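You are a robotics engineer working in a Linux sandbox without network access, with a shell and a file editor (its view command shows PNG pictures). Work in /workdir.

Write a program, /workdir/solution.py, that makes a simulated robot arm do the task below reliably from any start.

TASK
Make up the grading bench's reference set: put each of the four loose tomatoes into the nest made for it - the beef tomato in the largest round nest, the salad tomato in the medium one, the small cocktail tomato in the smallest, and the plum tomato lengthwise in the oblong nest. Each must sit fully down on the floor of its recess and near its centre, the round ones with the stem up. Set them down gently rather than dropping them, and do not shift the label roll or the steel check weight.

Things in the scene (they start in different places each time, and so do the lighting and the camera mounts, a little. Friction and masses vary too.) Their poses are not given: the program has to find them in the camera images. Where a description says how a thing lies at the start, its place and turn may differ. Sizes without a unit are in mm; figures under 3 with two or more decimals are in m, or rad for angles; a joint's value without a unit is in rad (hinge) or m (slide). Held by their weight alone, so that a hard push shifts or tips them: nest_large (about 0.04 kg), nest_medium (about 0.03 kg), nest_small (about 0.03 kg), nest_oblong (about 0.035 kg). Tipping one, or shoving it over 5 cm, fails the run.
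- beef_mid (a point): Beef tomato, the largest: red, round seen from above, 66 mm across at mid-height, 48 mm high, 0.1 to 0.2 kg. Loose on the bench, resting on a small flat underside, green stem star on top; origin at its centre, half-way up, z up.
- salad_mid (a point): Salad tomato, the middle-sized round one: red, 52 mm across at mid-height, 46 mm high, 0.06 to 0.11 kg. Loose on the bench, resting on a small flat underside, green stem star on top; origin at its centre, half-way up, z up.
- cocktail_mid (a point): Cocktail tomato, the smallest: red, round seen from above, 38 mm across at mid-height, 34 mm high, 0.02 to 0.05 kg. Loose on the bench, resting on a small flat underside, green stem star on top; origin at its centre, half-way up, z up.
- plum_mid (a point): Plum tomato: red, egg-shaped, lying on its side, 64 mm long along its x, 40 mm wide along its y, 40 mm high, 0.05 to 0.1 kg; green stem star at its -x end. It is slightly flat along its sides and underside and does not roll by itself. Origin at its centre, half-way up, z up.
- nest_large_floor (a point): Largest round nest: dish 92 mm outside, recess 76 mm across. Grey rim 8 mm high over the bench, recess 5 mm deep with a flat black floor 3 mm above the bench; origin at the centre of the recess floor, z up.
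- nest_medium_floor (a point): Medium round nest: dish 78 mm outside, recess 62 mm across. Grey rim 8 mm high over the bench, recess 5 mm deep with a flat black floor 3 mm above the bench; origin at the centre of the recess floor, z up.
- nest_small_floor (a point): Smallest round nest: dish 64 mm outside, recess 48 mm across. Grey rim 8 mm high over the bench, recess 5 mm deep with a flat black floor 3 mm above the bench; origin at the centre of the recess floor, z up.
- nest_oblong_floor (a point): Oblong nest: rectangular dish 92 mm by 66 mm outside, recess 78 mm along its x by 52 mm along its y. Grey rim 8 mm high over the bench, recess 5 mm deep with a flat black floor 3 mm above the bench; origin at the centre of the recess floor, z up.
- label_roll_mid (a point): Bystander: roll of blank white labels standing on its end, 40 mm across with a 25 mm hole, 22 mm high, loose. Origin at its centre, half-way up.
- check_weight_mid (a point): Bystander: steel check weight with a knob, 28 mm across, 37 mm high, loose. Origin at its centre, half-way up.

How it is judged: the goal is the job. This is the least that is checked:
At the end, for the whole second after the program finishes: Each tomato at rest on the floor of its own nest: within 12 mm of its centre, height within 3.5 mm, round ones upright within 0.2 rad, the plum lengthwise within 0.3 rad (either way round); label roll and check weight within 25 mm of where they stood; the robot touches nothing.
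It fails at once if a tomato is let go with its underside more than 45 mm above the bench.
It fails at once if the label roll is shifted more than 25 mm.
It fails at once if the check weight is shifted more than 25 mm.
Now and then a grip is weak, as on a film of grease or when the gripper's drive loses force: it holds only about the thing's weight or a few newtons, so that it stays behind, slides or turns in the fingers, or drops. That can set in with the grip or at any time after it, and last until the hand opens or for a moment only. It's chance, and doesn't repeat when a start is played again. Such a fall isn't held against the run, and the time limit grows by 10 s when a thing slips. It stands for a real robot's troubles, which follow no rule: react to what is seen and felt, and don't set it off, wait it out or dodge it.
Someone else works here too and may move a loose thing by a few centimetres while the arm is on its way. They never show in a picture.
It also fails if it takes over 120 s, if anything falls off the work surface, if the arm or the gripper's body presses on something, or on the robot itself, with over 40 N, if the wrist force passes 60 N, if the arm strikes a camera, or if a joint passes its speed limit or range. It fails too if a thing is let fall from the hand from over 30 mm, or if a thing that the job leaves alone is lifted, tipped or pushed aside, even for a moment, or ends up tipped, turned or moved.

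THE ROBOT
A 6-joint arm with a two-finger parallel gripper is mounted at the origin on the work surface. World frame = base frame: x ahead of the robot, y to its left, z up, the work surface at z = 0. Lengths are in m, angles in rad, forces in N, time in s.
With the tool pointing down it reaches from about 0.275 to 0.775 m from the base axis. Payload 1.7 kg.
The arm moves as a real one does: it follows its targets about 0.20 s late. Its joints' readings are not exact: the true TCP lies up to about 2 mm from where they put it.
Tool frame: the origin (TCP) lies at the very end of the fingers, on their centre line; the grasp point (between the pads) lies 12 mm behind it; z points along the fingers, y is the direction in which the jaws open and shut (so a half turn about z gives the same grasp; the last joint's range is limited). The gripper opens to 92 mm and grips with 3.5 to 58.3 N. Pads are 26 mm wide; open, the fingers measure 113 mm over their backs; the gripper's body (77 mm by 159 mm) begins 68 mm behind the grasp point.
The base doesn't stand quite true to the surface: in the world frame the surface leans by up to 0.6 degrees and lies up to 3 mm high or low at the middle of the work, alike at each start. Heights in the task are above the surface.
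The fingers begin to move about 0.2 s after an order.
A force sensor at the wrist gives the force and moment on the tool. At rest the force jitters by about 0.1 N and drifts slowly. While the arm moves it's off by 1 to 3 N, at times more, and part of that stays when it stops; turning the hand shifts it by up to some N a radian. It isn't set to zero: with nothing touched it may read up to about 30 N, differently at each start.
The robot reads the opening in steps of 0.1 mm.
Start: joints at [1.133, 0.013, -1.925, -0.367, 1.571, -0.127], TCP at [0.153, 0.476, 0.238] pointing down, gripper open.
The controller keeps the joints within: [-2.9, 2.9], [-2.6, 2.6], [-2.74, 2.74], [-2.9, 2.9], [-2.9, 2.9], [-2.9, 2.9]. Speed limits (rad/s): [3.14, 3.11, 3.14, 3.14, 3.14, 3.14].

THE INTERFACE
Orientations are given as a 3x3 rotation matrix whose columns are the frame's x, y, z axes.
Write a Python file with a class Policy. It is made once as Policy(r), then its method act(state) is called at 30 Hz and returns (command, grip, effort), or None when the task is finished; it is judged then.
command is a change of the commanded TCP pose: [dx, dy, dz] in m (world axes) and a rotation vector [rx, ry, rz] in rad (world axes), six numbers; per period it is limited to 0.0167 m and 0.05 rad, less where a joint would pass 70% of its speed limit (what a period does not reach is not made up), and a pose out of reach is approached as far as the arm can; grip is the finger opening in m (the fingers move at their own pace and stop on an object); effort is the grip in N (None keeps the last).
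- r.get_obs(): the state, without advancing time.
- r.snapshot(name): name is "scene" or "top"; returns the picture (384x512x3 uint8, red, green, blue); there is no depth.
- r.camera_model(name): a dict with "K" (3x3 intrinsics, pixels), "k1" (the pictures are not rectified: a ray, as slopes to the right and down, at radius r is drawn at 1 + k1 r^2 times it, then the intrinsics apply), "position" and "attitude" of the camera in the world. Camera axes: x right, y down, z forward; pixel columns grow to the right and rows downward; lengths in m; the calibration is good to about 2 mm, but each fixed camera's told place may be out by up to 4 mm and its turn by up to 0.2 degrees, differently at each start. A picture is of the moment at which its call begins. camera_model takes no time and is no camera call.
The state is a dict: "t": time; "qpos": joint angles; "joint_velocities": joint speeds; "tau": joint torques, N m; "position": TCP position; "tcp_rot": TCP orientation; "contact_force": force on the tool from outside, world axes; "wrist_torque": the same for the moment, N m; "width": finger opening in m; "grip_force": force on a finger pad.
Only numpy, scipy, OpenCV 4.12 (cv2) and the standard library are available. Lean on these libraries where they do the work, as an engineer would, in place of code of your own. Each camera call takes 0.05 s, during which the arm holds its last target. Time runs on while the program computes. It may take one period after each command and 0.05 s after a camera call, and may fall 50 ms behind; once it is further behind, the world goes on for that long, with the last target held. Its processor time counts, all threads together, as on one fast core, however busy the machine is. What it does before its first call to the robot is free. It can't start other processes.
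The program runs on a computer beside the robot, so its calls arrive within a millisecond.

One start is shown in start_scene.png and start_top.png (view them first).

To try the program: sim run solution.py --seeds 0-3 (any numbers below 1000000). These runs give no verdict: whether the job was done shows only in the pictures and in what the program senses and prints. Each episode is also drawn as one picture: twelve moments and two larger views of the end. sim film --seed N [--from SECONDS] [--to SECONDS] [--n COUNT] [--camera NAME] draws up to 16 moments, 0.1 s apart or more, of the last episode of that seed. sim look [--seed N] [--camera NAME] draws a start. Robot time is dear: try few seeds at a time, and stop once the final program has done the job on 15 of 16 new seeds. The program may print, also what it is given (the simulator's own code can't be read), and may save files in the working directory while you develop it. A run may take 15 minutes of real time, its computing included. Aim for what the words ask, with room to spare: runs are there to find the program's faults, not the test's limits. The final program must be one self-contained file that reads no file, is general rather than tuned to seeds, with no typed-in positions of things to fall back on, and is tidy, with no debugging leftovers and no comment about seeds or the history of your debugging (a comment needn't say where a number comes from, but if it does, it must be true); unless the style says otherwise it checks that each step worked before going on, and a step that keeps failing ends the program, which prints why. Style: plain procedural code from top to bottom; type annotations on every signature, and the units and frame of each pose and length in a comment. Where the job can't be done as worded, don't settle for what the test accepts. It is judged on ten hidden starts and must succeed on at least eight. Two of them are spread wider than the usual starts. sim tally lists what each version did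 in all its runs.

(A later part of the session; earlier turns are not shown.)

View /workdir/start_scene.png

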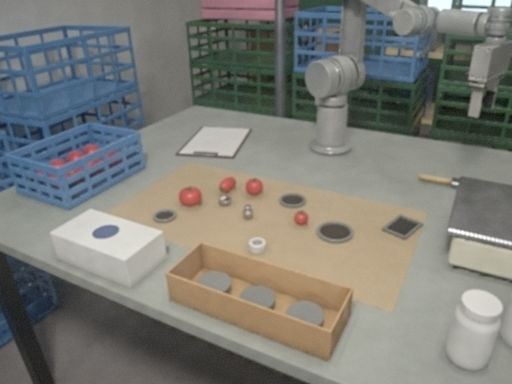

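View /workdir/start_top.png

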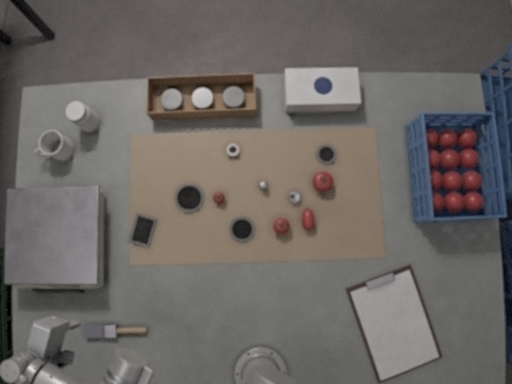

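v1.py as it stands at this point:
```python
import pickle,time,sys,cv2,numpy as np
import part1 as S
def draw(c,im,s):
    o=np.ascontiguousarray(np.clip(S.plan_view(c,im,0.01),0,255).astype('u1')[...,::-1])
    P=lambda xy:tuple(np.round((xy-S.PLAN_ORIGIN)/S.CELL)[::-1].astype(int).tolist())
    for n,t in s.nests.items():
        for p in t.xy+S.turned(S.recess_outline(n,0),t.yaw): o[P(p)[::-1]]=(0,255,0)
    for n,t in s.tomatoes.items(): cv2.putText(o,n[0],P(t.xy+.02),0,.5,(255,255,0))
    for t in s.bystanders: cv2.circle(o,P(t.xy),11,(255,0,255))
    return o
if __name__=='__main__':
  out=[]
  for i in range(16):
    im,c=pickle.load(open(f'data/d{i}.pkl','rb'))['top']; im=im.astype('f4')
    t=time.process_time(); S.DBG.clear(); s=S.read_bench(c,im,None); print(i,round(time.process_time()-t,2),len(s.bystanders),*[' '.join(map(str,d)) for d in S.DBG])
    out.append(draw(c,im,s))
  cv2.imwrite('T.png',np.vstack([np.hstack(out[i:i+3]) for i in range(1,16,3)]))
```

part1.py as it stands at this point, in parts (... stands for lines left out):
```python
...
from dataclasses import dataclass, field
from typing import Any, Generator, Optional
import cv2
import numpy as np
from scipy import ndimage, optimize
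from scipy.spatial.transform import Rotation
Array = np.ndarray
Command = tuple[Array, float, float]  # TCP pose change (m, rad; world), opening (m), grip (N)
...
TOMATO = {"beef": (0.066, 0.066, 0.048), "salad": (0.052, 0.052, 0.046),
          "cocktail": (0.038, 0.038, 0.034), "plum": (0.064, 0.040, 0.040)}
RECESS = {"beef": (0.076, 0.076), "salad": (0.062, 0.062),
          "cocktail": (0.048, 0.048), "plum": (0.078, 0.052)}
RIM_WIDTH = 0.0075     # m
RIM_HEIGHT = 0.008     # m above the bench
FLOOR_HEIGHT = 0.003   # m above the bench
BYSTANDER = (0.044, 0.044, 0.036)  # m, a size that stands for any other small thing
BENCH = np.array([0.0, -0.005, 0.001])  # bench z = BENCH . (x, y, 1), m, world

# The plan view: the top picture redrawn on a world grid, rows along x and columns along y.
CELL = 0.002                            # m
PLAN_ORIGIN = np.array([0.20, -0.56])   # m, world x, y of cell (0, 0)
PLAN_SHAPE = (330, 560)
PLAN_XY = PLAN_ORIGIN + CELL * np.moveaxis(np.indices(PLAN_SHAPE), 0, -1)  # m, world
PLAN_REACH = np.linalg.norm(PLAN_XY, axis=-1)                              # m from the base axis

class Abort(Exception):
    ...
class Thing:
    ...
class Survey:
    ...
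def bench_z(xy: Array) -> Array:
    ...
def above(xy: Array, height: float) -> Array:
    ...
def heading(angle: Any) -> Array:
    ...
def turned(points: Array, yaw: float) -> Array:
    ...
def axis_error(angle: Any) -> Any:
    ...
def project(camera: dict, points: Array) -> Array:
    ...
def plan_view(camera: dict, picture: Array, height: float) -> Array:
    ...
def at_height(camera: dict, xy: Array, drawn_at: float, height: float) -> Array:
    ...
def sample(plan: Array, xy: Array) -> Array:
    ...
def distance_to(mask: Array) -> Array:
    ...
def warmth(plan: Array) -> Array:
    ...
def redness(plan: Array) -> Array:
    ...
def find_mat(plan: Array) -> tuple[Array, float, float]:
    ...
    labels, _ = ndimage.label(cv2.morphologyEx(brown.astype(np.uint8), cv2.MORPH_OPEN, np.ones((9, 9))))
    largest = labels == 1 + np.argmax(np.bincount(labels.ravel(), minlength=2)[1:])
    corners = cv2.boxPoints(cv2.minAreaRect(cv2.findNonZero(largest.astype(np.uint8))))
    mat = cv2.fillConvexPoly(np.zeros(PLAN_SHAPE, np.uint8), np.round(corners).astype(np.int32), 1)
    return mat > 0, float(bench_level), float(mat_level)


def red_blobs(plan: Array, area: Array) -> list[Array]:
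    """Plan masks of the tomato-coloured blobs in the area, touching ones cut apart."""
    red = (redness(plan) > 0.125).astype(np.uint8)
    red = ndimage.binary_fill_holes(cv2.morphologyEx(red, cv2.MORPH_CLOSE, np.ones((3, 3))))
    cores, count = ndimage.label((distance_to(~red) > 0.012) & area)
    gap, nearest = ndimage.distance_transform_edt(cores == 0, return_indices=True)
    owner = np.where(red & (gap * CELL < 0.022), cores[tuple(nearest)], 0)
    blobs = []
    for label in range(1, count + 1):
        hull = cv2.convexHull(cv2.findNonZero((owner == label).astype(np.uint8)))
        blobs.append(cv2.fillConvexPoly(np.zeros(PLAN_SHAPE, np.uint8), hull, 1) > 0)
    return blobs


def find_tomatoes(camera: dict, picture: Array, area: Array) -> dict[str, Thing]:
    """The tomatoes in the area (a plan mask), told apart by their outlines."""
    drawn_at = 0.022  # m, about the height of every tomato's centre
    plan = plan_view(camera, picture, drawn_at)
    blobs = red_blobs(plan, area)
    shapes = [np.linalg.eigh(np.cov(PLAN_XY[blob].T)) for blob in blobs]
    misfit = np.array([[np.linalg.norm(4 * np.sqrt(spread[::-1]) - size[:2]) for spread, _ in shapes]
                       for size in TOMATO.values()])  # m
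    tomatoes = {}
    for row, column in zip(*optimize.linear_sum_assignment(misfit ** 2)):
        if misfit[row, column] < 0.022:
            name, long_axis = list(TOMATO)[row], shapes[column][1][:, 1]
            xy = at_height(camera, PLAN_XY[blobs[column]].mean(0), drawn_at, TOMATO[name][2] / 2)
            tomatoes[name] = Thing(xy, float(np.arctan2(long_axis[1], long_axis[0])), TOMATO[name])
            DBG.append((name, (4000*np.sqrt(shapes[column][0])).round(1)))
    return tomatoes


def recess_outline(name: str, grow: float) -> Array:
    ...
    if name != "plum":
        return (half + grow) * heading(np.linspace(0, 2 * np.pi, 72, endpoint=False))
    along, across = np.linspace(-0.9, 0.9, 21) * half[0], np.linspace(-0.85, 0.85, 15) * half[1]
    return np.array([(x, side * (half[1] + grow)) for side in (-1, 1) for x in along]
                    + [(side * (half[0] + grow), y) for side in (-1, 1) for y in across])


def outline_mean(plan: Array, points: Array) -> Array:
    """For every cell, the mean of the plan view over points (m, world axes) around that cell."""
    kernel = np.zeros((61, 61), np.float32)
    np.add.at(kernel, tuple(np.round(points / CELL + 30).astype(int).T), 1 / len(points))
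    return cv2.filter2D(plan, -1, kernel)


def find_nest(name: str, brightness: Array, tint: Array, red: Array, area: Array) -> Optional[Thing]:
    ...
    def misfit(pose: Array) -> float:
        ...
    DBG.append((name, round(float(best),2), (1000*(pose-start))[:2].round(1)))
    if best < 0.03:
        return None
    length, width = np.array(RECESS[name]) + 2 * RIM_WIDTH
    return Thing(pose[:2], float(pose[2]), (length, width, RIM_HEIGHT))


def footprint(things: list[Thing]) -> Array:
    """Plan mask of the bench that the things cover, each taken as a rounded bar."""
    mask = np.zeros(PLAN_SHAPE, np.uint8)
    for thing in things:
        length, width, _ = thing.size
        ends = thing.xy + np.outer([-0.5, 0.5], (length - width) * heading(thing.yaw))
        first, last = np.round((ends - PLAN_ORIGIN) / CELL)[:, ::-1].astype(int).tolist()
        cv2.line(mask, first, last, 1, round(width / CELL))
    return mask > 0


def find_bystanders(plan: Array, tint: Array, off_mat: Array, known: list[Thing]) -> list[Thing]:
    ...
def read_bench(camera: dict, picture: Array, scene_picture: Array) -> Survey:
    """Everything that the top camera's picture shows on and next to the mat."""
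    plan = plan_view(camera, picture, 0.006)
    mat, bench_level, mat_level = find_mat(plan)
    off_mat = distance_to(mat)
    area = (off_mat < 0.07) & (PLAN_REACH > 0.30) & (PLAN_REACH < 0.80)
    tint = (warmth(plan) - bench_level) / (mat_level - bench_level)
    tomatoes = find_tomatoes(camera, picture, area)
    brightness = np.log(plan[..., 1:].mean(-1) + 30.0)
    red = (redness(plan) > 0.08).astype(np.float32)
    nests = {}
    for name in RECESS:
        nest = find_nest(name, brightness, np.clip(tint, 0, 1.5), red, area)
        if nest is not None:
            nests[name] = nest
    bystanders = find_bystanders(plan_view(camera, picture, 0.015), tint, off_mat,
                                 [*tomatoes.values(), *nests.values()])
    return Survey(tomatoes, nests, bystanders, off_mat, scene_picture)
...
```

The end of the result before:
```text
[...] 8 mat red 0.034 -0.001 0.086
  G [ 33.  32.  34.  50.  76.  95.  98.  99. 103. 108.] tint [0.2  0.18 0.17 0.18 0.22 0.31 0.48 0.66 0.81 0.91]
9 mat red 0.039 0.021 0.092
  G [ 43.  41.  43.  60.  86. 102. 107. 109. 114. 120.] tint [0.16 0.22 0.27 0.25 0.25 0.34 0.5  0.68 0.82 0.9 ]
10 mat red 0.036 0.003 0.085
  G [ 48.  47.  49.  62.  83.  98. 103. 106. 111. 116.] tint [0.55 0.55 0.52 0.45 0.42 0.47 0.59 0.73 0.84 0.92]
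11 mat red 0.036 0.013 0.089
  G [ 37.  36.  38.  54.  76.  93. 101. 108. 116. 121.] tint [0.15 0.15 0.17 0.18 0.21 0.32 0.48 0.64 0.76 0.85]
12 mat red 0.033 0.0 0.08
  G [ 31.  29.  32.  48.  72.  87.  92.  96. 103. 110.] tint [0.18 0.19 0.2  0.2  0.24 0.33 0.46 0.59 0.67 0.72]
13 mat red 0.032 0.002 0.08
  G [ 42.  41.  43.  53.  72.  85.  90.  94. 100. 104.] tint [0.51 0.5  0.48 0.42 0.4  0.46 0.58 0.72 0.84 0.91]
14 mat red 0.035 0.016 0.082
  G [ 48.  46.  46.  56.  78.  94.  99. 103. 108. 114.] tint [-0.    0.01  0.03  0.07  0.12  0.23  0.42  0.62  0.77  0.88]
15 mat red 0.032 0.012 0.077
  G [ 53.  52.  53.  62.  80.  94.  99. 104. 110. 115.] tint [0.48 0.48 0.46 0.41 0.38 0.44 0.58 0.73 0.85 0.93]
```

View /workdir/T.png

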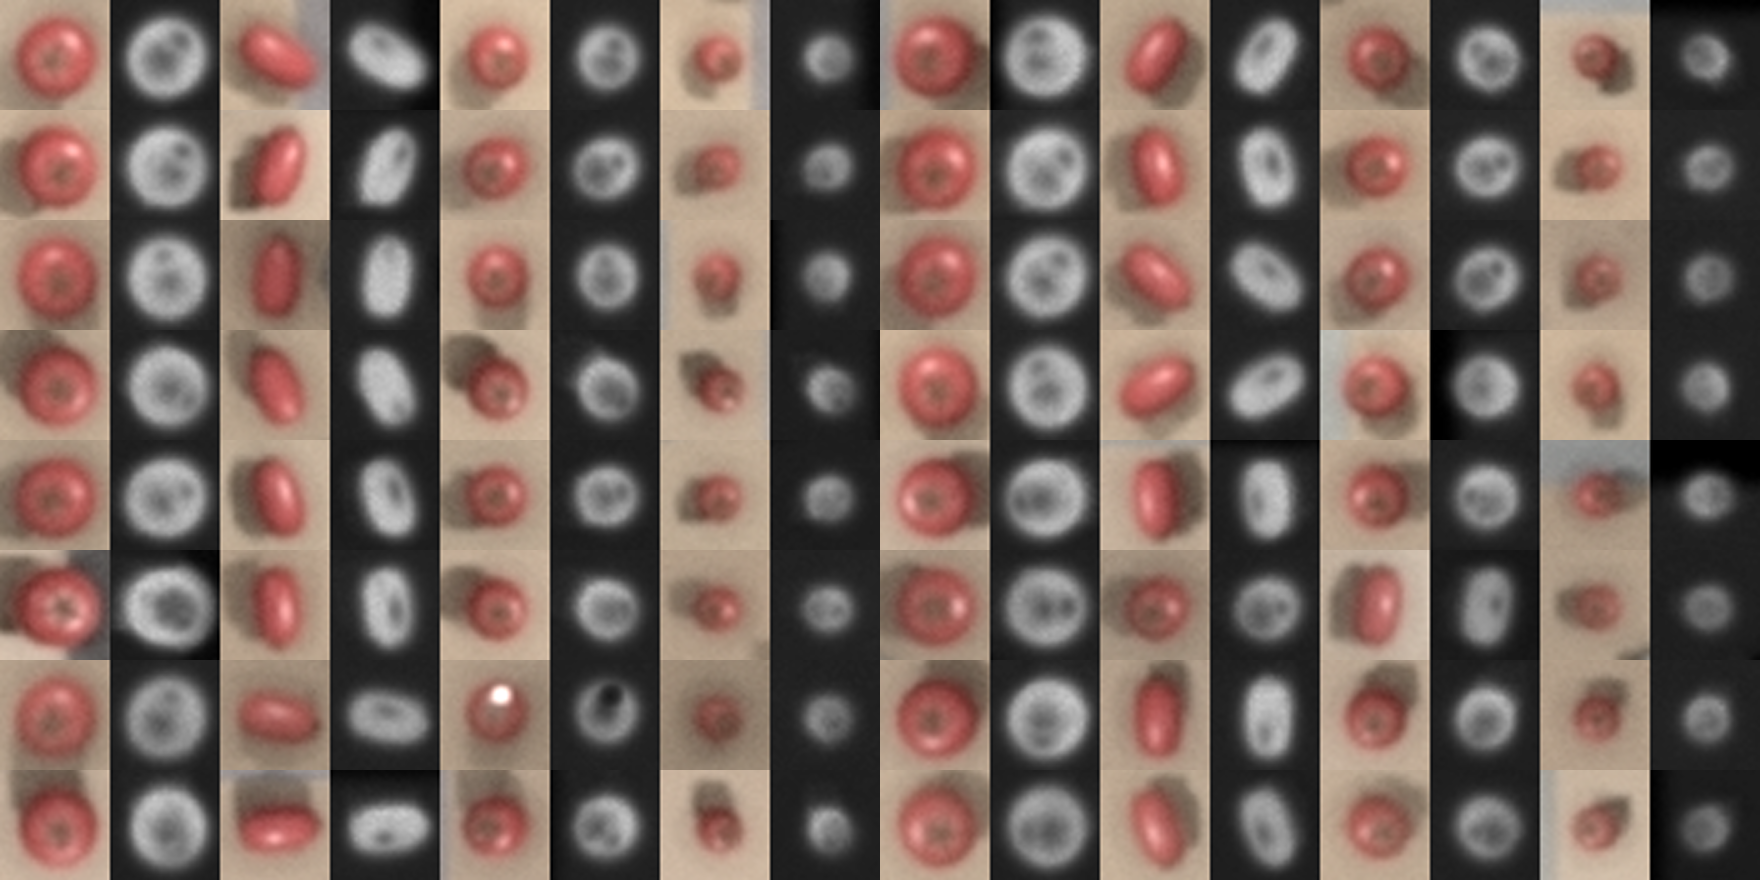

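```bash
cd /workdir; python3 - <<'E'
s=open('part1.py').read()
a=s.index('def red_blobs'); b=s.index('def find_tomatoes')
s=s[:a]+'''def red_blobs(plan: Array, area: Array) -> list[Array]:
    """Plan masks of the tomato-coloured blobs in the area, touching ones cut apart."""
    level = cv2.GaussianBlur(redness(plan), (0, 0), 0.7)
    red = cv2.morphologyEx((level > 0.075).astype(np.uint8), cv2.MORPH_CLOSE, np.ones((3, 3)))
    red = ndimage.binary_fill_holes(red)
    depth = distance_to(~red)
    cores, count = ndimage.label((depth > np.maximum(0.010, 0.8 * ndimage.maximum_filter(depth, 15))) & area)
    gap, nearest = ndimage.distance_transform_edt(cores == 0, return_indices=True)
    owner = np.where(red & (gap * CELL < 0.036), cores[tuple(nearest)], 0)
    blobs = []
    for label in range(1, count + 1):
        peak = np.percentile(level[owner == label], 90)
        if peak > 0.095:
            body = (owner == label) & (level > 0.02 + 0.45 * peak)
            hull = cv2.convexHull(cv2.findNonZero(body.astype(np.uint8)))
            blobs.append(cv2.fillConvexPoly(np.zeros(PLAN_SHAPE, np.uint8), hull, 1) > 0)
    return blobs


'''+s[b:]
a=s.index('def outline_mean'); b=s.index('def footprint')
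s=s[:a]+'''def outline_sum(plan: Array, points: Array, weights: Any) -> Array:
    """For every cell, the weighted sum of the plan view over points (m, world axes) around it."""
    kernel = np.zeros((57, 57), np.float32)
    np.add.at(kernel, tuple(np.round(points / CELL + 28).astype(int).T), weights)
    return cv2.filter2D(plan, -1, kernel)


def nest_scores(name: str, slope: list[Array], tint: Array) -> tuple[Array, Array]:
    """Plan views of how well the nest fits at each cell, and at which yaw (rad, world).

    A nest, empty or filled, brightens outward all round its recess and has a grey rim.
    """
    edge, rim = recess_outline(name, -0.001), recess_outline(name, 0.005)
    outward = (rim - edge) / 0.006 / len(edge)
    yaws = np.arange(0, np.pi, np.pi / 15) if name == "plum" else np.zeros(1)
    scores = np.array([sum(outline_sum(slope[axis], turned(edge, yaw), turned(outward, yaw)[:, axis])
                           for axis in (0, 1)) - outline_sum(tint, turned(rim, yaw), 0.5 / len(rim))
                       for yaw in yaws])
    return scores.max(0), yaws[scores.argmax(0)]


def refine_nest(name: str, start: Array, brightness: Array, tint: Array, red: Array) -> Array:
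    """Fit a nest's pose (x, y in m, yaw in rad, world) to the two edges of its rim."""
    inside, rim, outside = (recess_outline(name, grow) for grow in (-0.0035, 0.0035, 0.012))
    uncovered = 1 - sample(red, start[:2] + turned(inside, start[2]))

    def misfit(pose: Array) -> float:
        dark, grey, bare = (pose[:2] + turned(points, pose[2]) for points in (inside, rim, outside))
        inner_edge = (sample(brightness, grey) - sample(brightness, dark)) * uncovered
        outer_edge = np.clip(sample(tint, bare), 0, 1) - np.clip(sample(tint, grey), 0, 1)
        return -float(np.mean(inner_edge + 0.3 * outer_edge))

    simplex = start + np.vstack([np.zeros(3), np.diag([0.002, 0.002, 0.08])])
    return optimize.minimize(misfit, start, method="Nelder-Mead",
                             options={"initial_simplex": simplex, "xatol": 1e-3, "maxfev": 70}).x


def find_nests(plan: Array, tint: Array, area: Array) -> dict[str, Thing]:
    """The nests in the area (a plan mask); the clearest one claims its place first."""
    brightness = np.log(cv2.GaussianBlur(plan[..., 1:].mean(-1), (0, 0), 0.6) + 30.0)
    gradient = np.gradient(brightness)
    slope = [part / np.hypot(np.hypot(*gradient), 0.05) for part in gradient]
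    red = (redness(plan) > 0.10).astype(np.float32)
    fits = {name: nest_scores(name, slope, np.clip(tint, 0.3, 1.5) - 0.3) for name in RECESS}
    nests, free = {}, area.copy()
    while fits:
        name = max(fits, key=lambda key: fits[key][0][free].max())
        score, yaw = fits.pop(name)
        cell = np.unravel_index(np.argmax(score * free), PLAN_SHAPE)
        if score[cell] > 0.3:
            pose = refine_nest(name, np.append(PLAN_XY[cell], yaw[cell]), brightness, tint, red)
            length, width = np.array(RECESS[name]) + 2 * RIM_WIDTH
            nests[name] = Thing(pose[:2], float(pose[2]), (length, width, RIM_HEIGHT))
            free &= np.linalg.norm(PLAN_XY - pose[:2], axis=-1) > 0.055
        DBG.append((name, round(float(score[cell]),2), round(float(score[free].max()),2), (1000*(pose[:2]-PLAN_XY[cell])).round(0)))
    return nests


'''+s[b:]
a=s.index('    brightness = np.log(plan[..., 1:].mean(-1) + 30.0)'); b=s.index('    bystanders = find_by')
s=s[:a]+'    nests = find_nests(plan, tint, area)\n'+s[b:]
s=s.replace("DBG.append((name, (4000*np.sqrt(shapes[column][0])).round(1)))","DBG.append((name[0], (4000*np.sqrt(shapes[column][0])).round(0)))")
open('part1.py','w').write(s)
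E
python3 v1.py
```

View /workdir/T.png

```text
0 0.97 3 b [66. 68.] s [53. 53.] c [38. 40.] p [42. 68.] cocktail 0.91 0.58 [ 0. -0.] plum 0.91 0.52 [-1.  0.] beef 0.91 0.45 [0. 0.] salad 0.9 0.36 [-1.  1.]
1 0.9 3 b [66. 68.] s [51. 56.] c [38. 41.] p [43. 65.] beef 0.87 0.49 [0. 0.] cocktail 0.85 0.5 [ 0. -0.] salad 0.85 0.52 [ 1. -0.] plum 0.79 0.45 [-1.  1.]
2 0.78 3 b [65. 69.] s [52. 54.] c [39. 39.] p [42. 66.] beef 0.86 0.52 [ 1. -1.] cocktail 0.85 0.55 [-0. -1.] salad 0.83 0.53 [-1.  0.] plum 0.8 0.31 [-0. -0.]
3 0.77 3 b [65. 67.] s [49. 54.] c [37. 38.] p [42. 64.] salad 0.89 0.55 [0. 1.] plum 0.89 0.44 [0. 0.] beef 0.88 0.38 [-1.  1.] cocktail 0.87 0.35 [0. 0.]
4 0.79 3 b [65. 69.] s [51. 54.] c [38. 40.] p [42. 65.] beef 0.87 0.55 [-0.  0.] cocktail 0.86 0.55 [-1.  1.] salad 0.86 0.54 [-1.  2.] plum 0.82 0.45 [-1.  1.]
5 0.76 3 b [66. 72.] s [49. 54.] c [39. 43.] p [43. 66.] beef 0.92 0.48 [0. 0.] cocktail 0.86 0.57 [0. 0.] salad 0.85 0.53 [ 1. -0.] plum 0.82 0.51 [0. 1.]
6 0.75 3 b [66. 69.] s [34. 55.] c [39. 41.] p [44. 67.] salad 0.88 0.47 [-1.  0.] beef 0.83 0.45 [-1. -1.] cocktail 0.82 0.46 [0. 0.] plum 0.82 0.31 [-1.  1.]
7 0.75 3 b [63. 67.] s [51. 54.] c [35. 37.] p [42. 66.] salad 0.85 0.53 [-0. -1.] plum 0.85 0.51 [-0.  1.] beef 0.85 0.38 [1. 1.] cocktail 0.85 0.41 [ 1. -0.]
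8 0.76 3 b [66. 69.] s [52. 54.] c [37. 40.] p [42. 65.] beef 0.9 0.47 [1. 1.] cocktail 0.89 0.57 [-1.  0.] salad 0.88 0.51 [-0.  1.] plum 0.87 0.3 [-0.  0.]
9 0.77 3 b [66. 70.] s [51. 55.] c [40. 42.] p [45. 66.] cocktail 0.95 0.55 [ 1. -0.] beef 0.89 0.48 [ 0. -0.] salad 0.87 0.52 [-0.  1.] plum 0.83 0.41 [-0. -0.]
10 0.78 3 b [66. 70.] s [52. 55.] c [40. 41.] p [43. 67.] cocktail 0.82 0.41 [0. 0.] beef 0.81 0.44 [-1. -1.] salad 0.8 0.46 [-1. -1.] plum 0.77 0.51 [-1.  1.]
11 0.79 3 b [65. 68.] s [51. 52.] c [39. 40.] p [43. 66.] beef 0.89 0.5 [-0.  0.] plum 0.87 0.47 [-0. -0.] salad 0.87 0.42 [ 0. -0.] cocktail 0.87 0.29 [-0.  1.]
12 0.89 3 b [64. 67.] s [52. 53.] c [37. 39.] p [42. 65.] beef 0.89 0.49 [ 1. -1.] plum 0.85 0.45 [0. 0.] cocktail 0.83 0.44 [ 1. -1.] salad 0.83 0.28 [-0.  1.]
13 0.9 3 b [65. 67.] s [52. 55.] c [39. 41.] p [42. 64.] beef 0.81 0.45 [1. 0.] salad 0.8 0.45 [ 1. -1.] cocktail 0.79 0.42 [-1.  0.] plum 0.74 0.41 [ 1. -1.]
14 0.9 3 b [65. 68.] s [50. 53.] c [39. 41.] p [42. 67.] cocktail 0.95 0.53 [ 1. -1.] salad 0.93 0.54 [0. 0.] beef 0.9 0.5 [-0. -1.] plum 0.89 0.37 [ 0. -0.]
15 1.03 3 b [66. 68.] s [52. 53.] c [37. 39.] p [42. 66.] salad 0.93 0.46 [-1.  1.] beef 0.8 0.4 [0. 0.] plum 0.78 0.3 [-0. -0.] cocktail 0.75 0.35 [ 0. -1.]
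```

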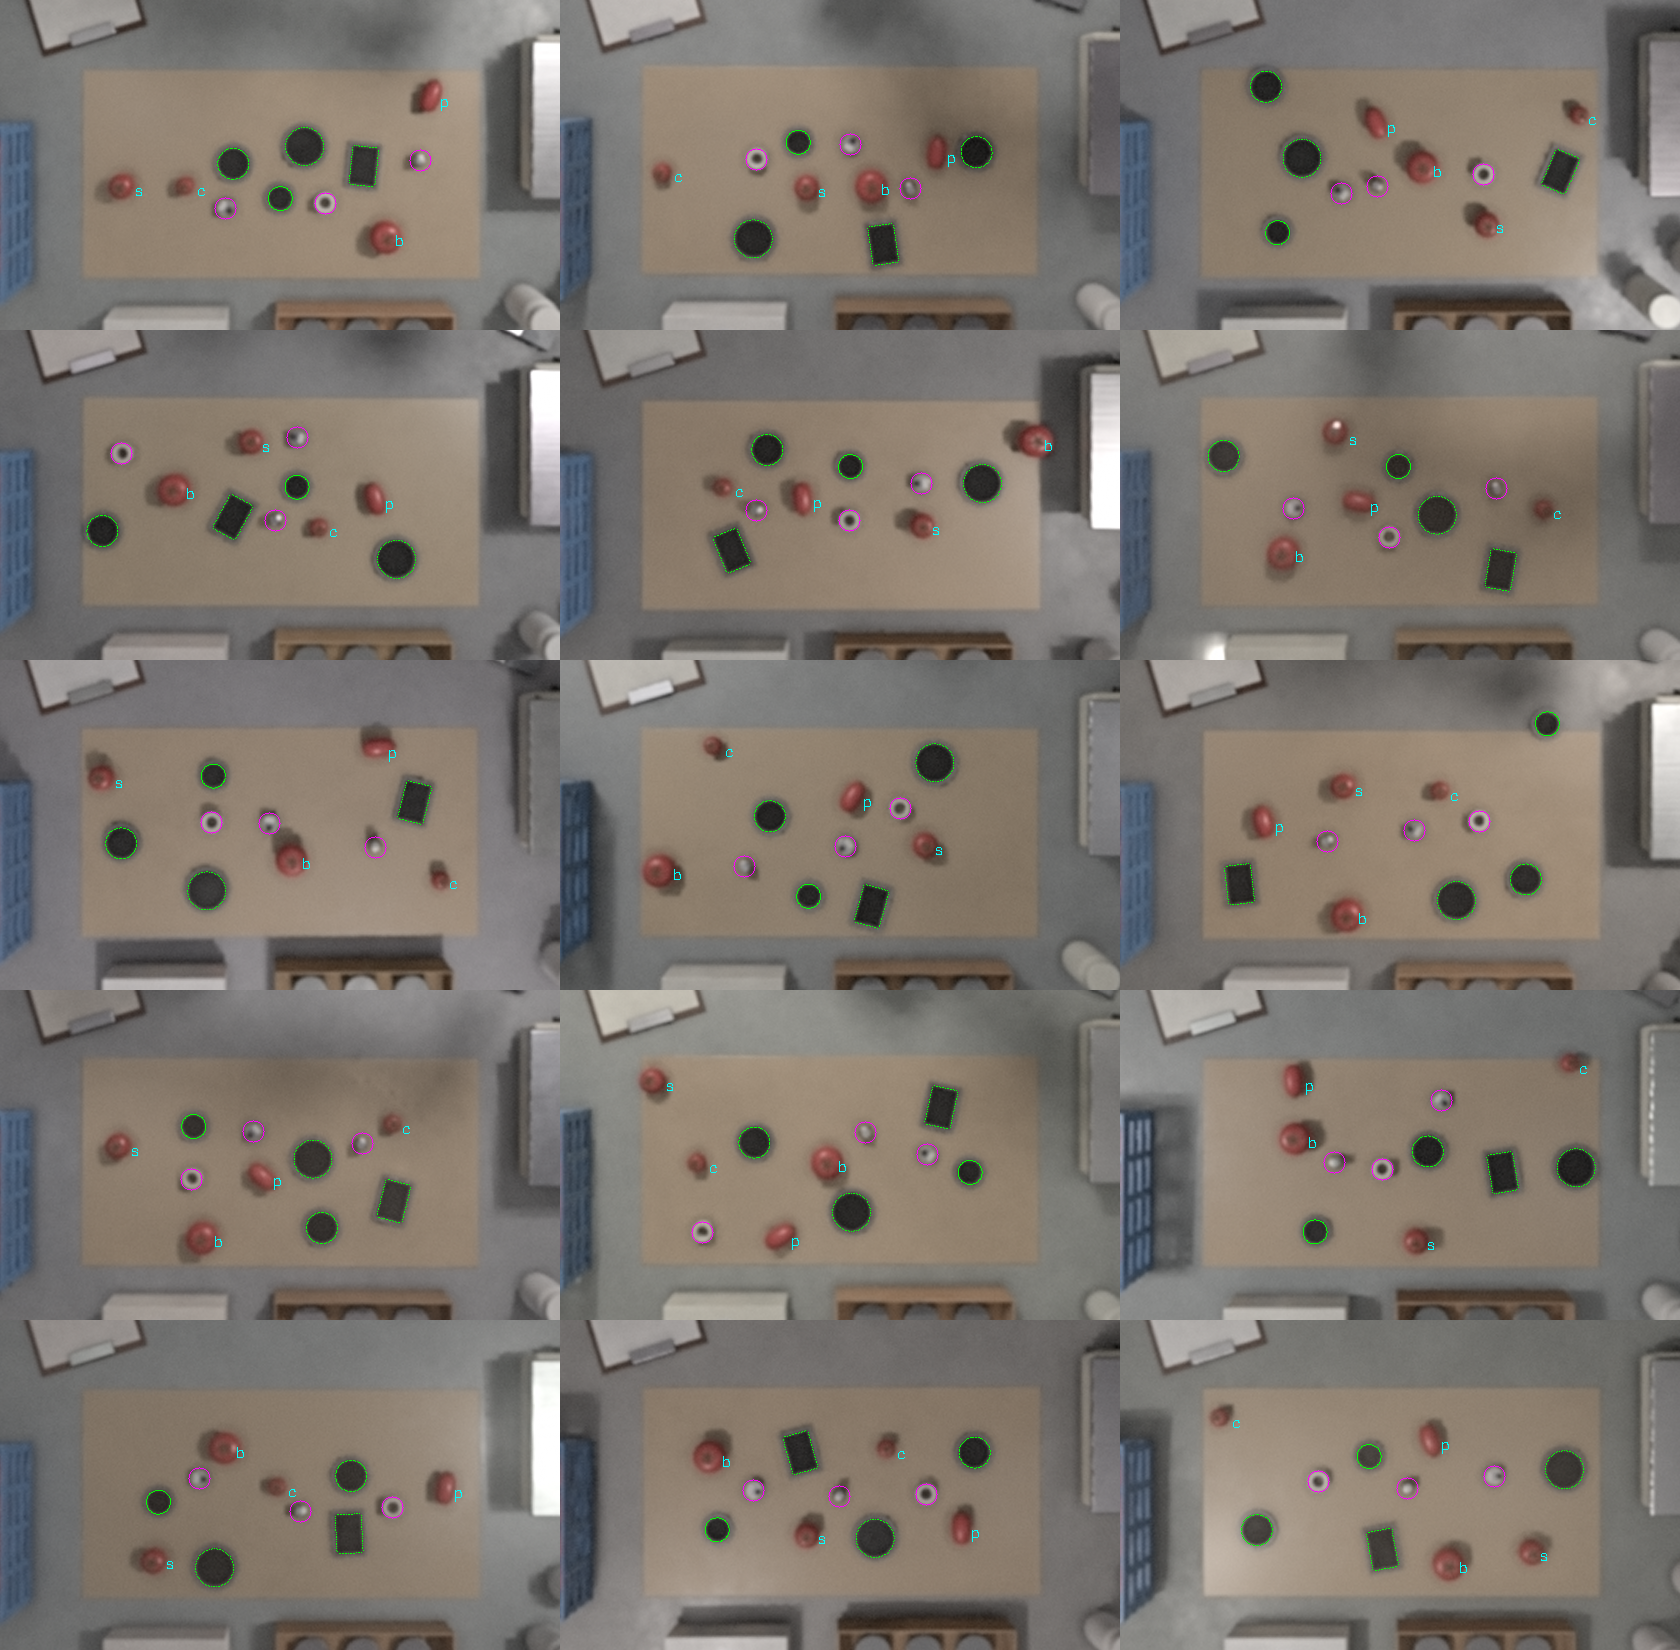

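```bash
cd /workdir; python3 - <<'E'
s=open('part1.py').read()
s=s.replace('''    level = cv2.GaussianBlur(redness(plan), (0, 0), 0.7)
''','''    level = cv2.GaussianBlur(redness(plan), (0, 0), 0.7)
    bridged = cv2.morphologyEx(level, cv2.MORPH_CLOSE, cv2.getStructuringElement(cv2.MORPH_ELLIPSE, (17, 17)))
    glint = cv2.dilate(plan[..., 1], np.ones((3, 3))) > 1.1 * np.median(plan[area, 1])
    level = np.where(glint, bridged, level)
''')
open('part1.py','w').write(s)
E
python3 v1.py | cut -c1-75
cat > part2.py <<'E'


def scene_mask(camera: dict, points: Array, margin: int) -> Array:
    """Picture mask of the convex body spanned by world points (m), grown by a margin (pixels)."""
    hull = cv2.convexHull(np.round(project(camera, points.reshape(-1, 3))).astype(np.int32))
    mask = cv2.fillConvexPoly(np.zeros((384, 512), np.uint8), hull, 1)
    return cv2.dilate(mask, np.ones((2 * margin + 1, 2 * margin + 1))) > 0


def hand_mask(camera: dict, state: dict, held: Optional[Thing]) -> Array:
    """Picture mask of the fingers, the gripper's body and the tomato held, if any."""
    gap = state["width"] / 2
    boxes = [((-0.014, 0.014), (side * gap, side * (gap + 0.014)), (0.0, -0.08)) for side in (-1, 1)]
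    boxes.append(((-0.04, 0.04), (-0.08, 0.08), (-0.08, -0.35)))  # x, y, z ranges, m, tool frame
    if held is not None:
        length, width, height = np.array(held.size) / 2
        boxes.append(((-length, length), (-width, width), (height - 0.008, -height - 0.012)))
    corners = [np.stack(np.meshgrid(*box), axis=-1) @ state["tcp_rot"].T + state["position"] for box in boxes]
    return np.any([scene_mask(camera, points, 3) for points in corners], axis=0)


def has_moved(camera: dict, thing: Thing, before: Array, now: Array, hidden: Array) -> bool:
    """Whether the thing's patch in the earlier scene picture no longer matches where it was."""
    reach = 12  # pixels searched each way
    outline = thing.xy + turned(heading(np.linspace(0, 2 * np.pi, 16)) * thing.size[:2] / 2, thing.yaw)
    whole = scene_mask(camera, np.array([above(outline, 0.0), above(outline, thing.size[2])]), 2)
    seen = (whole & ~hidden)[reach:-reach, reach:-reach]
    if seen.sum() <= 0.4 * whole.sum():
        return False
    left, top, width, height = cv2.boundingRect(seen.astype(np.uint8))
    patch = np.s_[top:top + height, left:left + width]
    match = cv2.matchTemplate(now[top:top + height + 2 * reach, left:left + width + 2 * reach],
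                              before[reach:-reach, reach:-reach][patch], cv2.TM_CCOEFF_NORMED,
                              mask=seen[patch].astype(np.uint8))
    _, best, _, place = cv2.minMaxLoc(np.nan_to_num(match))
    shift = np.linalg.norm(np.array(place) - reach)  # pixels
    print(f"   mv {thing.size[0]:.3f} {match[reach,reach]:.2f} {best:.2f} {shift:.1f}")  # DBG
    return bool(match[reach, reach] < 0.6 or (shift > 1.5 and best > match[reach, reach] + 0.03))


# ---------------------------------------------------------------- planning

def azimuth(xy: Array) -> float:
    """Direction (rad) of a world point (m) from the base axis."""
    return float(np.arctan2(xy[1], xy[0]))


def opening_for(name: str) -> float:
    """Finger opening (m) with which to go down around a tomato."""
    return min(TOMATO[name][1] + 0.026, 0.092)


def tall_things(view: Survey, name: str) -> list[Thing]:
    """What the fingers must not touch while handling the named tomato."""
    return view.bystanders + [thing for key, thing in view.tomatoes.items() if key != name]


def choose_yaw(view: Survey, name: str, target: Thing, opening: float) -> tuple[float, float]:
    """Tool yaw (rad, world) with the most room around the target, and the fingers' room (m).

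    The opening is in m. The gripper's body is kept over the mat, away from the tall clutter.
    """
    if name == "plum":
        turns = np.array([axis_error(target.yaw - azimuth(target.xy))])
    else:
        turns = np.linspace(-np.pi / 2, np.pi / 2, 25)
    to_tall = distance_to(footprint(tall_things(view, name)))
    to_rim = distance_to(footprint([nest for nest in view.nests.values()
                                    if np.linalg.norm(nest.xy - target.xy) > 0.02]))
    back = opening / 2 + 0.012
    fingers = np.array([(x, side * y) for x in (-0.013, 0.0, 0.013) for side in (-1, 1)
                        for y in (TOMATO[name][1] / 2, opening / 2, back)])  # m, tool frame
    body = np.array([(x, y) for x in (-0.039, 0.039) for y in (-0.08, 0.08)])  # m, tool frame
    options = []
    for turn in turns:
        yaw = azimuth(target.xy) + turn
        tips = target.xy + turned(fingers, yaw)
        room = float(sample(to_tall, tips).min())
        overhang = max(sample(view.off_mat, target.xy + turned(body, yaw)).max() - 0.03, 0.0)
        merit = (min(room, 0.035) + 0.3 * min(sample(to_rim, tips).min(), 0.01)
                 - 0.5 * overhang - 0.002 * abs(turn))
        options.append((merit, yaw, room))
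    return max(options)[1:]


def carry_route(view: Survey, name: str, start: Array, goal: Array) -> Array:
    """A smooth route of world xy (m) that passes over as little as it can, in case of a fall."""
    radius = TOMATO[name][0] / 2
    rims = [nest for key, nest in view.nests.items() if key != name]
    risk = (4 * np.clip(1.5 - (distance_to(footprint(tall_things(view, name))) - radius) / 0.02, 0, 2)
            + 2 * (distance_to(footprint(rims)) < 0.6 * radius) + 10 * (view.off_mat > 0)
            + 100 * ((PLAN_REACH < 0.33) | (PLAN_REACH > 0.76)))
    share = np.linspace(0, 1, 60)[:, None]
    sideways = heading(azimuth(goal - start) + np.pi / 2) * min(1.0, np.linalg.norm(goal - start) / 0.25)
    bends = np.linspace(-0.3, 0.3, 13)  # m, sideways offsets of the two Bezier control points
    routes = np.array([start + share * (goal - start)
                       + 3 * share * (1 - share) * ((1 - share) * first + share * second) * sideways
                       for first in bends for second in bends])
    steps = np.linalg.norm(np.diff(routes, axis=1), axis=-1)
    return routes[np.argmin((steps * (1 + sample(risk, routes[:, 1:]))).sum(1))]


def is_seated(view: Survey, name: str) -> bool:
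    """Whether the survey shows the tomato well placed in its nest."""
    tomato, nest = view.tomatoes[name], view.nests[name]
    centred = np.linalg.norm(tomato.xy - nest.xy) < 0.006
    return bool(centred and (name != "plum" or abs(axis_error(tomato.yaw - nest.yaw)) < 0.15))


def choose_tomato(view: Survey, names: list[str], hand_xy: Array) -> str:
    """The next tomato: one with a free nest and room for the fingers, near the hand (m, world)."""
    def cost(name: str) -> float:
        tomato, nest = view.tomatoes[name], view.nests[name]
        blocked = sample(distance_to(footprint(tall_things(view, name))), nest.xy) < TOMATO[name][1] / 2
        room = choose_yaw(view, name, tomato, opening_for(name))[1]
        return 10 * blocked + 100 * max(0.015 - room, 0.0) + float(np.linalg.norm(tomato.xy - hand_xy))

    return min(names, key=cost)


# ---------------------------------------------------------------- moving

@dataclass
class Arm:
    robot: Any
    state: dict      # the latest reading
    position: Array  # m, world, commanded TCP
    rotation: Array  # 3x3, world, commanded tool axes
    opening: float   # m, commanded
    # How far the top camera places things from where the arm finds them (m, world), and the
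    # covariance (m^2) of that estimate.
    camera_error: Array = field(default_factory=lambda: np.zeros(2))
    camera_doubt: Array = field(default_factory=lambda: 0.004 ** 2 * np.eye(2))


def tool_down(yaw: float) -> Array:
    """Tool axes (3x3, world) pointing straight down with tool x at yaw (rad)."""
    return Rotation.from_euler("ZX", [yaw, np.pi]).as_matrix()


def step(arm: Arm, position: Array, rotation: Array) -> Generator[Command, None, None]:
    """Command a TCP position (m, world) and tool axes (3x3, world) for one period."""
    change = np.append(position - arm.position, Rotation.from_matrix(rotation @ arm.rotation.T).as_rotvec())
    arm.position, arm.rotation = position, rotation
    yield change, arm.opening, GRIP_FORCE


def wait(arm: Arm, seconds: float) -> Generator[Command, None, None]:
    """Hold the commanded pose."""
    for _ in range(round(seconds * RATE)):
        yield from step(arm, arm.position, arm.rotation)


def glide(arm: Arm, route: Array, rotation: Array, speed: float) -> list[tuple[Array, Array]]:
    """One pose per period along a route of world points (m), turning to the given tool axes.

    The speed (m/s) is the cruising speed; the motion starts and ends softly.
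    """
    route = np.vstack([arm.position, route])
    distance = np.append(0, np.cumsum(np.linalg.norm(np.diff(route, axis=0), axis=1) + 1e-9))
    turn = Rotation.from_matrix(rotation @ arm.rotation.T).as_rotvec()
    periods = int(RATE * max(distance[-1] / speed, np.linalg.norm(turn) / TURN_SPEED)) + 1
    pace = np.convolve(np.ones(periods), np.ones(5 + int(20 * speed)))
    return [(np.array([np.interp(share * distance[-1], distance, axis) for axis in route.T]),
             Rotation.from_rotvec(share * turn).as_matrix() @ arm.rotation)
            for share in np.cumsum(pace) / pace.sum()]


def settle(arm: Arm) -> Generator[Command, None, None]:
    """Wait for the arm to arrive, and make up for any motion that the controller cut short."""
    position, rotation = arm.position, arm.rotation
    for _ in range(4):
        yield from wait(arm, 0.3)
        for _ in range(RATE):
            if np.abs(arm.state["joint_velocities"]).max() < 0.02:
                break
            yield from wait(arm, 1 / RATE)
        turn_error = Rotation.from_matrix(rotation @ arm.state["tcp_rot"].T).magnitude()
        if np.linalg.norm(position - arm.state["position"]) < 0.0025 and turn_error < 0.02:
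            return
        print("   resync", (position - arm.state["position"]).round(4), turn_error)  # DBG
        arm.position, arm.rotation = arm.state["position"].copy(), arm.state["tcp_rot"].copy()
        for pose in glide(arm, position, rotation, 0.1):
            yield from step(arm, *pose)
    raise Abort(f"the arm cannot reach {position.round(3)}")


def swing_to(arm: Arm, xy: Array, height: float, rotation: Array) -> Generator[Command, None, None]:
    """Take the TCP on an arc about the base to world xy (m) at a height (m) above the bench."""
    reach = np.linspace(np.linalg.norm(arm.position[:2]), np.linalg.norm(xy), 30)
    angle = np.linspace(azimuth(arm.position), azimuth(xy), 30)
    z = np.linspace(arm.position[2], above(xy, height)[2], 30)
    for pose in glide(arm, np.column_stack([reach[:, None] * heading(angle), z]), rotation, TRAVEL_SPEED):
        yield from step(arm, *pose)
    yield from settle(arm)


def rise(arm: Arm, height: float, speed: float) -> Generator[Command, None, None]:
    """Take the TCP straight up to a height (m) above the bench, at a speed in m/s."""
    for pose in glide(arm, above(arm.position[:2], height), arm.rotation, speed):
        yield from step(arm, *pose)


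def lower(arm: Arm, height: float, speed: float, limit: float) -> Generator[Command, None, bool]:
    """Lower the TCP to a height (m) at a speed (m/s); True if it met a force over the limit (N).

    On contact the target is taken back at once, since the arm runs behind it.
    """
    unloaded = arm.state["contact_force"][2]
    poses = glide(arm, above(arm.position[:2], height), arm.rotation, speed)
    F = []  # DBG
    for pose in poses + poses[-1:] * round(0.3 * RATE):
        yield from step(arm, *pose)
        F.append(arm.state["contact_force"][2] - unloaded)  # DBG
        if arm.state["contact_force"][2] - unloaded > limit:
            print(f"   touch v={speed} h={arm.state['position'][2]-bench_z(arm.position[:2]):.4f} goal {height:.4f} F={F[-1]:.1f} prev {max([0]+F[:-2]):.1f} at", arm.position[:2].round(3))  # DBG
            contact = np.append(arm.position[:2], arm.state["position"][2])
            for position in [contact + [0, 0, min(0.1 * speed, 0.004)]] * 4 + [contact]:
                yield from step(arm, position, arm.rotation)
            return True
    print(f"   no touch v={speed} Fmax {max(F):.1f}")  # DBG
    return False


def set_fingers(arm: Arm, opening: float) -> Generator[Command, None, None]:
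    """Order a finger opening (m) and wait until the fingers have stopped."""
    arm.opening = opening
    yield from wait(arm, 0.3)
    for _ in range(20):
        before = arm.state["width"]
        yield from wait(arm, 0.1)
        if abs(arm.state["width"] - before) < 0.0003:
            return


# ---------------------------------------------------------------- the job

def picture(arm: Arm, camera: str, count: int) -> Array:
    """The mean of several pictures from a camera."""
    return np.mean([arm.robot.snapshot(camera) for _ in range(count)], axis=0, dtype=np.float32)


def survey(arm: Arm) -> Generator[Command, None, Survey]:
    """Draw the hand back out of the cameras' way and look at the bench."""
    if arm.position[2] < 0.2:
        angle = float(np.clip(azimuth(arm.position), -0.6, 0.6))
        yield from swing_to(arm, LOOK_REACH * heading(angle), LOOK_HEIGHT, tool_down(angle))
    return read_bench(arm.robot.camera_model("top"), picture(arm, "top", 4), picture(arm, "scene", 2))


def scene_changed(arm: Arm, view: Survey, held: Optional[str]) -> bool:
    """Whether anything near the hand has been moved since the survey."""
    camera, now = arm.robot.camera_model("scene"), picture(arm, "scene", 2)
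    hidden = hand_mask(camera, arm.state, view.tomatoes.get(held))
    things = [*tall_things(view, held), *view.nests.values()]
    return any([has_moved(camera, thing, view.scene_picture, now, hidden) for thing in things
                if np.linalg.norm(thing.xy - arm.position[:2]) < 0.13])


def grasp_height(name: str) -> float:
    """Height (m) of the TCP over the tomato's underside: pads on its middle, tips clear of rims."""
    return max(TOMATO[name][2] / 2 - 0.012, 0.010)


def is_holding(arm: Arm, name: str) -> bool:
    """Whether the finger opening fits the tomato."""
    return 0.7 * TOMATO[name][1] < arm.state["width"] < TOMATO[name][1] + 0.008


def pick(arm: Arm, view: Survey, name: str, watch: bool) -> Generator[Command, None, Optional[str]]:
    """Grasp the tomato and lift it to carrying height. Returns what went wrong, or None."""
    tomato = view.tomatoes[name]
    arm.opening = opening_for(name)
    yaw, room = choose_yaw(view, name, tomato, arm.opening)
    print(f"  pick {name} t={arm.state['t']:.1f} {tomato.xy.round(3)} yaw {yaw:.2f} room {room:.3f}")  # DBG
    yield from swing_to(arm, tomato.xy - arm.camera_error, HOVER_HEIGHT, tool_down(yaw))
    if watch and scene_changed(arm, view, None):
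        return MOVED
    nested = any(np.linalg.norm(nest.xy - tomato.xy) < 0.03 for nest in view.nests.values())
    height = grasp_height(name) + nested * FLOOR_HEIGHT
    if (yield from lower(arm, height, 0.06, 6.0)):
        return "the fingers struck something"
    yield from set_fingers(arm, 0.0)
    print(f"   width {arm.state['width']:.4f} grip {arm.state['grip_force']:.1f}")  # DBG
    if not is_holding(arm, name):
        yield from set_fingers(arm, opening_for(name))
        return "the fingers did not close on it"
    yield from rise(arm, grasp_height(name) + CARRY_HEIGHT, 0.08)
    yield from wait(arm, 0.15)
    return None if is_holding(arm, name) else "it slipped as it was lifted"


def place(arm: Arm, view: Survey, name: str) -> Generator[Command, None, Optional[str]]:
    """Carry the held tomato to its nest and set it down. Returns what went wrong, or None."""
    release = TOMATO[name][1] + 0.016  # m, finger opening
    for attempt in range(3):
        nest = view.nests[name]
        yaw, room = choose_yaw(view, name, nest, release)
        print(f"  place {name} t={arm.state['t']:.1f} {nest.xy.round(3)} yaw {yaw:.2f} room {room:.3f}")  # DBG
        route = carry_route(view, name, arm.position[:2], nest.xy - arm.camera_error)
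        for pose in glide(arm, above(route, grasp_height(name) + CARRY_HEIGHT), tool_down(yaw), CARRY_SPEED):
            yield from step(arm, *pose)
            if not is_holding(arm, name):
                return "it slipped on the way"
        yield from settle(arm)
        if attempt == 2 or not scene_changed(arm, view, name):
            break
        print("   moved at nest")  # DBG
        earlier, view = view, (yield from survey(arm))
        if name not in view.nests:
            view = earlier
    seated = grasp_height(name) + FLOOR_HEIGHT  # m, TCP height with the tomato on the floor
    if not (yield from lower(arm, seated + 0.005, 0.06, 6.0)):
        yield from lower(arm, seated - 0.003, 0.008, 1.0)
    yield from wait(arm, 0.1)
    print(f"   release width {arm.state['width']:.4f} grip {arm.state['grip_force']:.1f}")  # DBG
    held = is_holding(arm, name)
    yield from set_fingers(arm, release)
    return None if held else "it slipped as it was lowered"


def learn_camera_error(arm: Arm, pick_axis: Array, place_axis: Array, miss: Array) -> None:
    """Kalman update of the camera error from how far (m, world) a tomato ended off its nest.

    The axes are tool x (unit vectors, world) at the grasp and at the release: along it the
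    tomato keeps its offset in the hand, across it the fingers centre the tomato.
    """
    if np.linalg.norm(miss) < 0.012:
        effect = np.eye(2) - np.outer(place_axis, pick_axis)
        spread = effect @ arm.camera_doubt @ effect.T + 0.002 ** 2 * np.eye(2)
        gain = arm.camera_doubt @ effect.T @ np.linalg.inv(spread)
        arm.camera_error = arm.camera_error + gain @ miss
        arm.camera_doubt = (np.eye(2) - gain @ effect) @ arm.camera_doubt


def full_survey(arm: Arm) -> Generator[Command, None, Survey]:
    """A survey that shows all four tomatoes and nests."""
    for _ in range(3):
        view = yield from survey(arm)
        missing = ([f"the {name} tomato" for name in TOMATO if name not in view.tomatoes]
                   + [f"the {name} tomato's nest" for name in TOMATO if name not in view.nests])
        if not missing:
            return view
    raise Abort("cannot see " + ", ".join(missing))


def fill_nests(arm: Arm) -> Generator[Command, None, None]:
    """Move tomatoes until a survey shows all four seated."""
    tries = dict.fromkeys(TOMATO, 0)
    trouble = None
    view = yield from full_survey(arm)
    while pending := [name for name in TOMATO if not is_seated(view, name)]:
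        name = choose_tomato(view, pending, arm.position[:2])
        tries[name] += 1
        if tries[name] > MAX_TRIES:
            raise Abort(f"the {name} tomato is still not in its nest after {MAX_TRIES} tries")
        trouble = yield from pick(arm, view, name, watch=trouble != MOVED)
        pick_axis = arm.rotation[:2, 0]
        if trouble is None:
            trouble = yield from place(arm, view, name)
        place_axis = arm.rotation[:2, 0]
        if trouble is not None:
            print(f"{arm.state['t']:.1f} s, {name} tomato: {trouble}")
        yield from rise(arm, HOVER_HEIGHT, 0.15)
        view = yield from full_survey(arm)
        if trouble is None:
            learn_camera_error(arm, pick_axis, place_axis, view.tomatoes[name].xy - view.nests[name].xy)
        print(f"  => miss", (1000*(view.tomatoes[name].xy - view.nests[name].xy)).round(1), f"yaw {axis_error(view.tomatoes[name].yaw - view.nests[name].yaw):.2f} cam", (1000*arm.camera_error).round(1), len(view.bystanders))  # DBG
    print(f"{arm.state['t']:.1f} s: all four tomatoes are in their nests")


class Policy:
    def __init__(self, r: Any) -> None:
        state = r.get_obs()
        self.arm = Arm(r, state, state["position"].copy(), state["tcp_rot"].copy(), state["width"])
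        self.commands = fill_nests(self.arm)

    def act(self, state: dict) -> Optional[Command]:
        self.arm.state = state
        try:
            return next(self.commands, None)
        except Abort as reason:
            print(f"Stopped: {reason}")
            return None
E
python3 - <<'E'
s=open('/workdir/part1.py').read().replace('DBG=[]\n','')
s=s.replace('''# The plan view: the top''','''RATE = 30              # commands per second
GRIP_FORCE = 15.0      # N
TRAVEL_SPEED = 0.35    # m/s, empty hand
CARRY_SPEED = 0.14     # m/s, slow enough that a tomato which slips does not roll far
TURN_SPEED = 1.2       # rad/s
HOVER_HEIGHT = 0.085   # m, TCP above the bench, clear of everything on the mat
CARRY_HEIGHT = 0.060   # m, underside of the carried tomato above the bench
LOOK_REACH = 0.30      # m, TCP from the base axis during a survey
LOOK_HEIGHT = 0.11     # m, TCP above the bench during a survey
MAX_TRIES = 5          # per tomato
MOVED = "something near it has been moved"

# The plan view: the top''')
open('/workdir/work.py','w').write(s+open('/workdir/part2.py').read()+'DBG=[]\n')
E
cat > tail.py <<'E'

import pickle,os
_P=Policy
class Rec:
    def __init__(s,r): s.r=r; s.pics=[]
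    def get_obs(s): return s.r.get_obs()
    def camera_model(s,n): return s.r.camera_model(n)
    def snapshot(s,n):
        im=s.r.snapshot(n); s.pics.append((n,s.st,im)); return im
class Policy(_P):
    def __init__(s,r):
        s.rec=Rec(r); s.log=[]; super().__init__(s.rec); os.makedirs('logs',exist_ok=True)
        s.fn='logs/l%d.pkl'%len(os.listdir('logs')); open(s.fn,'wb'); print(s.fn)
    def act(s,st):
        s.rec.st=st; c=super().act(st); s.log.append((st,s.arm.position,s.arm.opening))
        if c is None: pickle.dump((s.log,s.rec.pics,{n:s.rec.camera_model(n) for n in('top','scene')}),open(s.fn,'wb'))
        return c
E
cat work.py tail.py > dev.py; sim run dev.py --seeds 0-1
```

```text
0 1.11 3 b [66. 68.] s [53. 53.] c [38. 40.] p [42. 68.] cocktail 0.91 0.58
1 0.88 3 b [66. 68.] s [51. 56.] c [38. 41.] p [43. 65.] beef 0.87 0.49 [0.
2 0.92 3 b [65. 69.] s [52. 54.] c [39. 39.] p [42. 66.] beef 0.86 0.52 [ 1
3 0.92 3 b [65. 67.] s [49. 54.] c [37. 38.] p [42. 64.] salad 0.89 0.55 [0
4 0.96 3 b [65. 69.] s [51. 54.] c [38. 40.] p [42. 65.] beef 0.87 0.55 [-0
5 0.89 3 b [66. 72.] s [49. 54.] c [39. 43.] p [43. 66.] beef 0.92 0.48 [0.
6 0.87 3 b [66. 69.] s [51. 54.] c [39. 41.] p [44. 67.] salad 0.88 0.47 [-
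7 0.86 3 b [63. 67.] s [51. 54.] c [35. 37.] p [42. 66.] salad 0.85 0.53 [-
8 0.86 3 b [66. 69.] s [52. 54.] c [37. 40.] p [42. 65.] beef 0.9 0.47 [1. 
9 0.81 3 b [66. 70.] s [51. 55.] c [40. 42.] p [45. 66.] cocktail 0.95 0.55
10 0.94 3 b [66. 70.] s [52. 55.] c [40. 41.] p [43. 67.] cocktail 0.82 0.4
11 0.86 3 b [65. 68.] s [51. 52.] c [39. 40.] p [43. 66.] beef 0.89 0.5 [-0
12 0.95 3 b [64. 67.] s [52. 53.] c [37. 39.] p [42. 65.] beef 0.89 0.49 [ 
13 0.92 3 b [65. 67.] s [52. 55.] c [39. 41.] p [42. 64.] beef 0.81 0.45 [1
14 0.9 3 b [65. 68.] s [50. 53.] c [39. 41.] p [42. 67.] cocktail 0.95 0.53
15 0.92 3 b [66. 68.] s [52. 53.] c [37. 39.] p [42. 66.] salad 0.93 0.46 [
seed 0: stopped at 0.30 s: the program stopped with an error, or used up its computing time (0.3 s)
  peaks (forces smoothed over 0.04 s; joint_speed as a share of its limit): {'wrist_N': 0.01, 'joint_speed': 0.0}
  printed:
    Traceback (most recent call last):
      File "/workdir/dev.py", line 700, in act
        s.rec.st=st; c=super().act(st); s.log.append((st,s.arm.position,s.arm.opening))
                       ~~~~~~~~~~~^^^^
      File "/workdir/dev.py", line 681, in act
        return next(self.commands, None)
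      File "/workdir/dev.py", line 653, in fill_nests
        name = choose_tomato(view, pending, arm.position[:2])
      File "/workdir/dev.py", line 418, in choose_tomato
        return min(names, key=cost)
      File "/workdir/dev.py", line 414, in cost
        blocked = sample(distance_to(footprint(tall_things(view, name))), nest.xy) < TOMATO[name][1] / 2
                  ~~~~~~^^^^^^^^^^^^^^^^^^^^^^^^^^^^^^^^^^^^^^^^^^^^^^^^^^^^^^^^^^
      File "/workdir/dev.py", line 125, in sample
        return ndimage.map_coordinates(plan, cells, order=1, mode="nearest")
               ~~~~~~~~~~~~~~~~~~~~~~~^^^^^^^^^^^^^^^^^^^^^^^^^^^^^^^^^^^^^^
    RuntimeError: input and output rank must be > 0
    logs/l0.pkl
seed 1: stopped at 0.30 s: the program stopped with an error, or used up its computing time (0.3 s)
  peaks (forces smoothed over 0.04 s; joint_speed as a share of its limit): {'wrist_N': 0.01, 'joint_speed': 0.0}
  printed:
    Traceback (most recent call last):
      File "/workdir/dev.py", line 700, in act
        s.rec.st=st; c=super().act(st); s.log.append((st,s.arm.position,s.arm.opening))
                       ~~~~~~~~~~~^^^^
      File "/workdir/dev.py", line 681, in act
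        return next(self.commands, None)
      File "/workdir/dev.py", line 653, in fill_nests
        name = choose_tomato(view, pending, arm.position[:2])
      File "/workdir/dev.py", line 418, in choose_tomato
        return min(names, key=cost)
      File "/workdir/dev.py", line 414, in cost
        blocked = sample(distance_to(footprint(tall_things(view, name))), nest.xy) < TOMATO[name][1] / 2
                  ~~~~~~^^^^^^^^^^^^^^^^^^^^^^^^^^^^^^^^^^^^^^^^^^^^^^^^^^^^^^^^^^
      File "/workdir/dev.py", line 125, in sample
        return ndimage.map_coordinates(plan, cells, order=1, mode="nearest")
               ~~~~~~~~~~~~~~~~~~~~~~~^^^^^^^^^^^^^^^^^^^^^^^^^^^^^^^^^^^^^^
    RuntimeError: input and output rank must be > 0
    logs/l1.pkl
2 run
```

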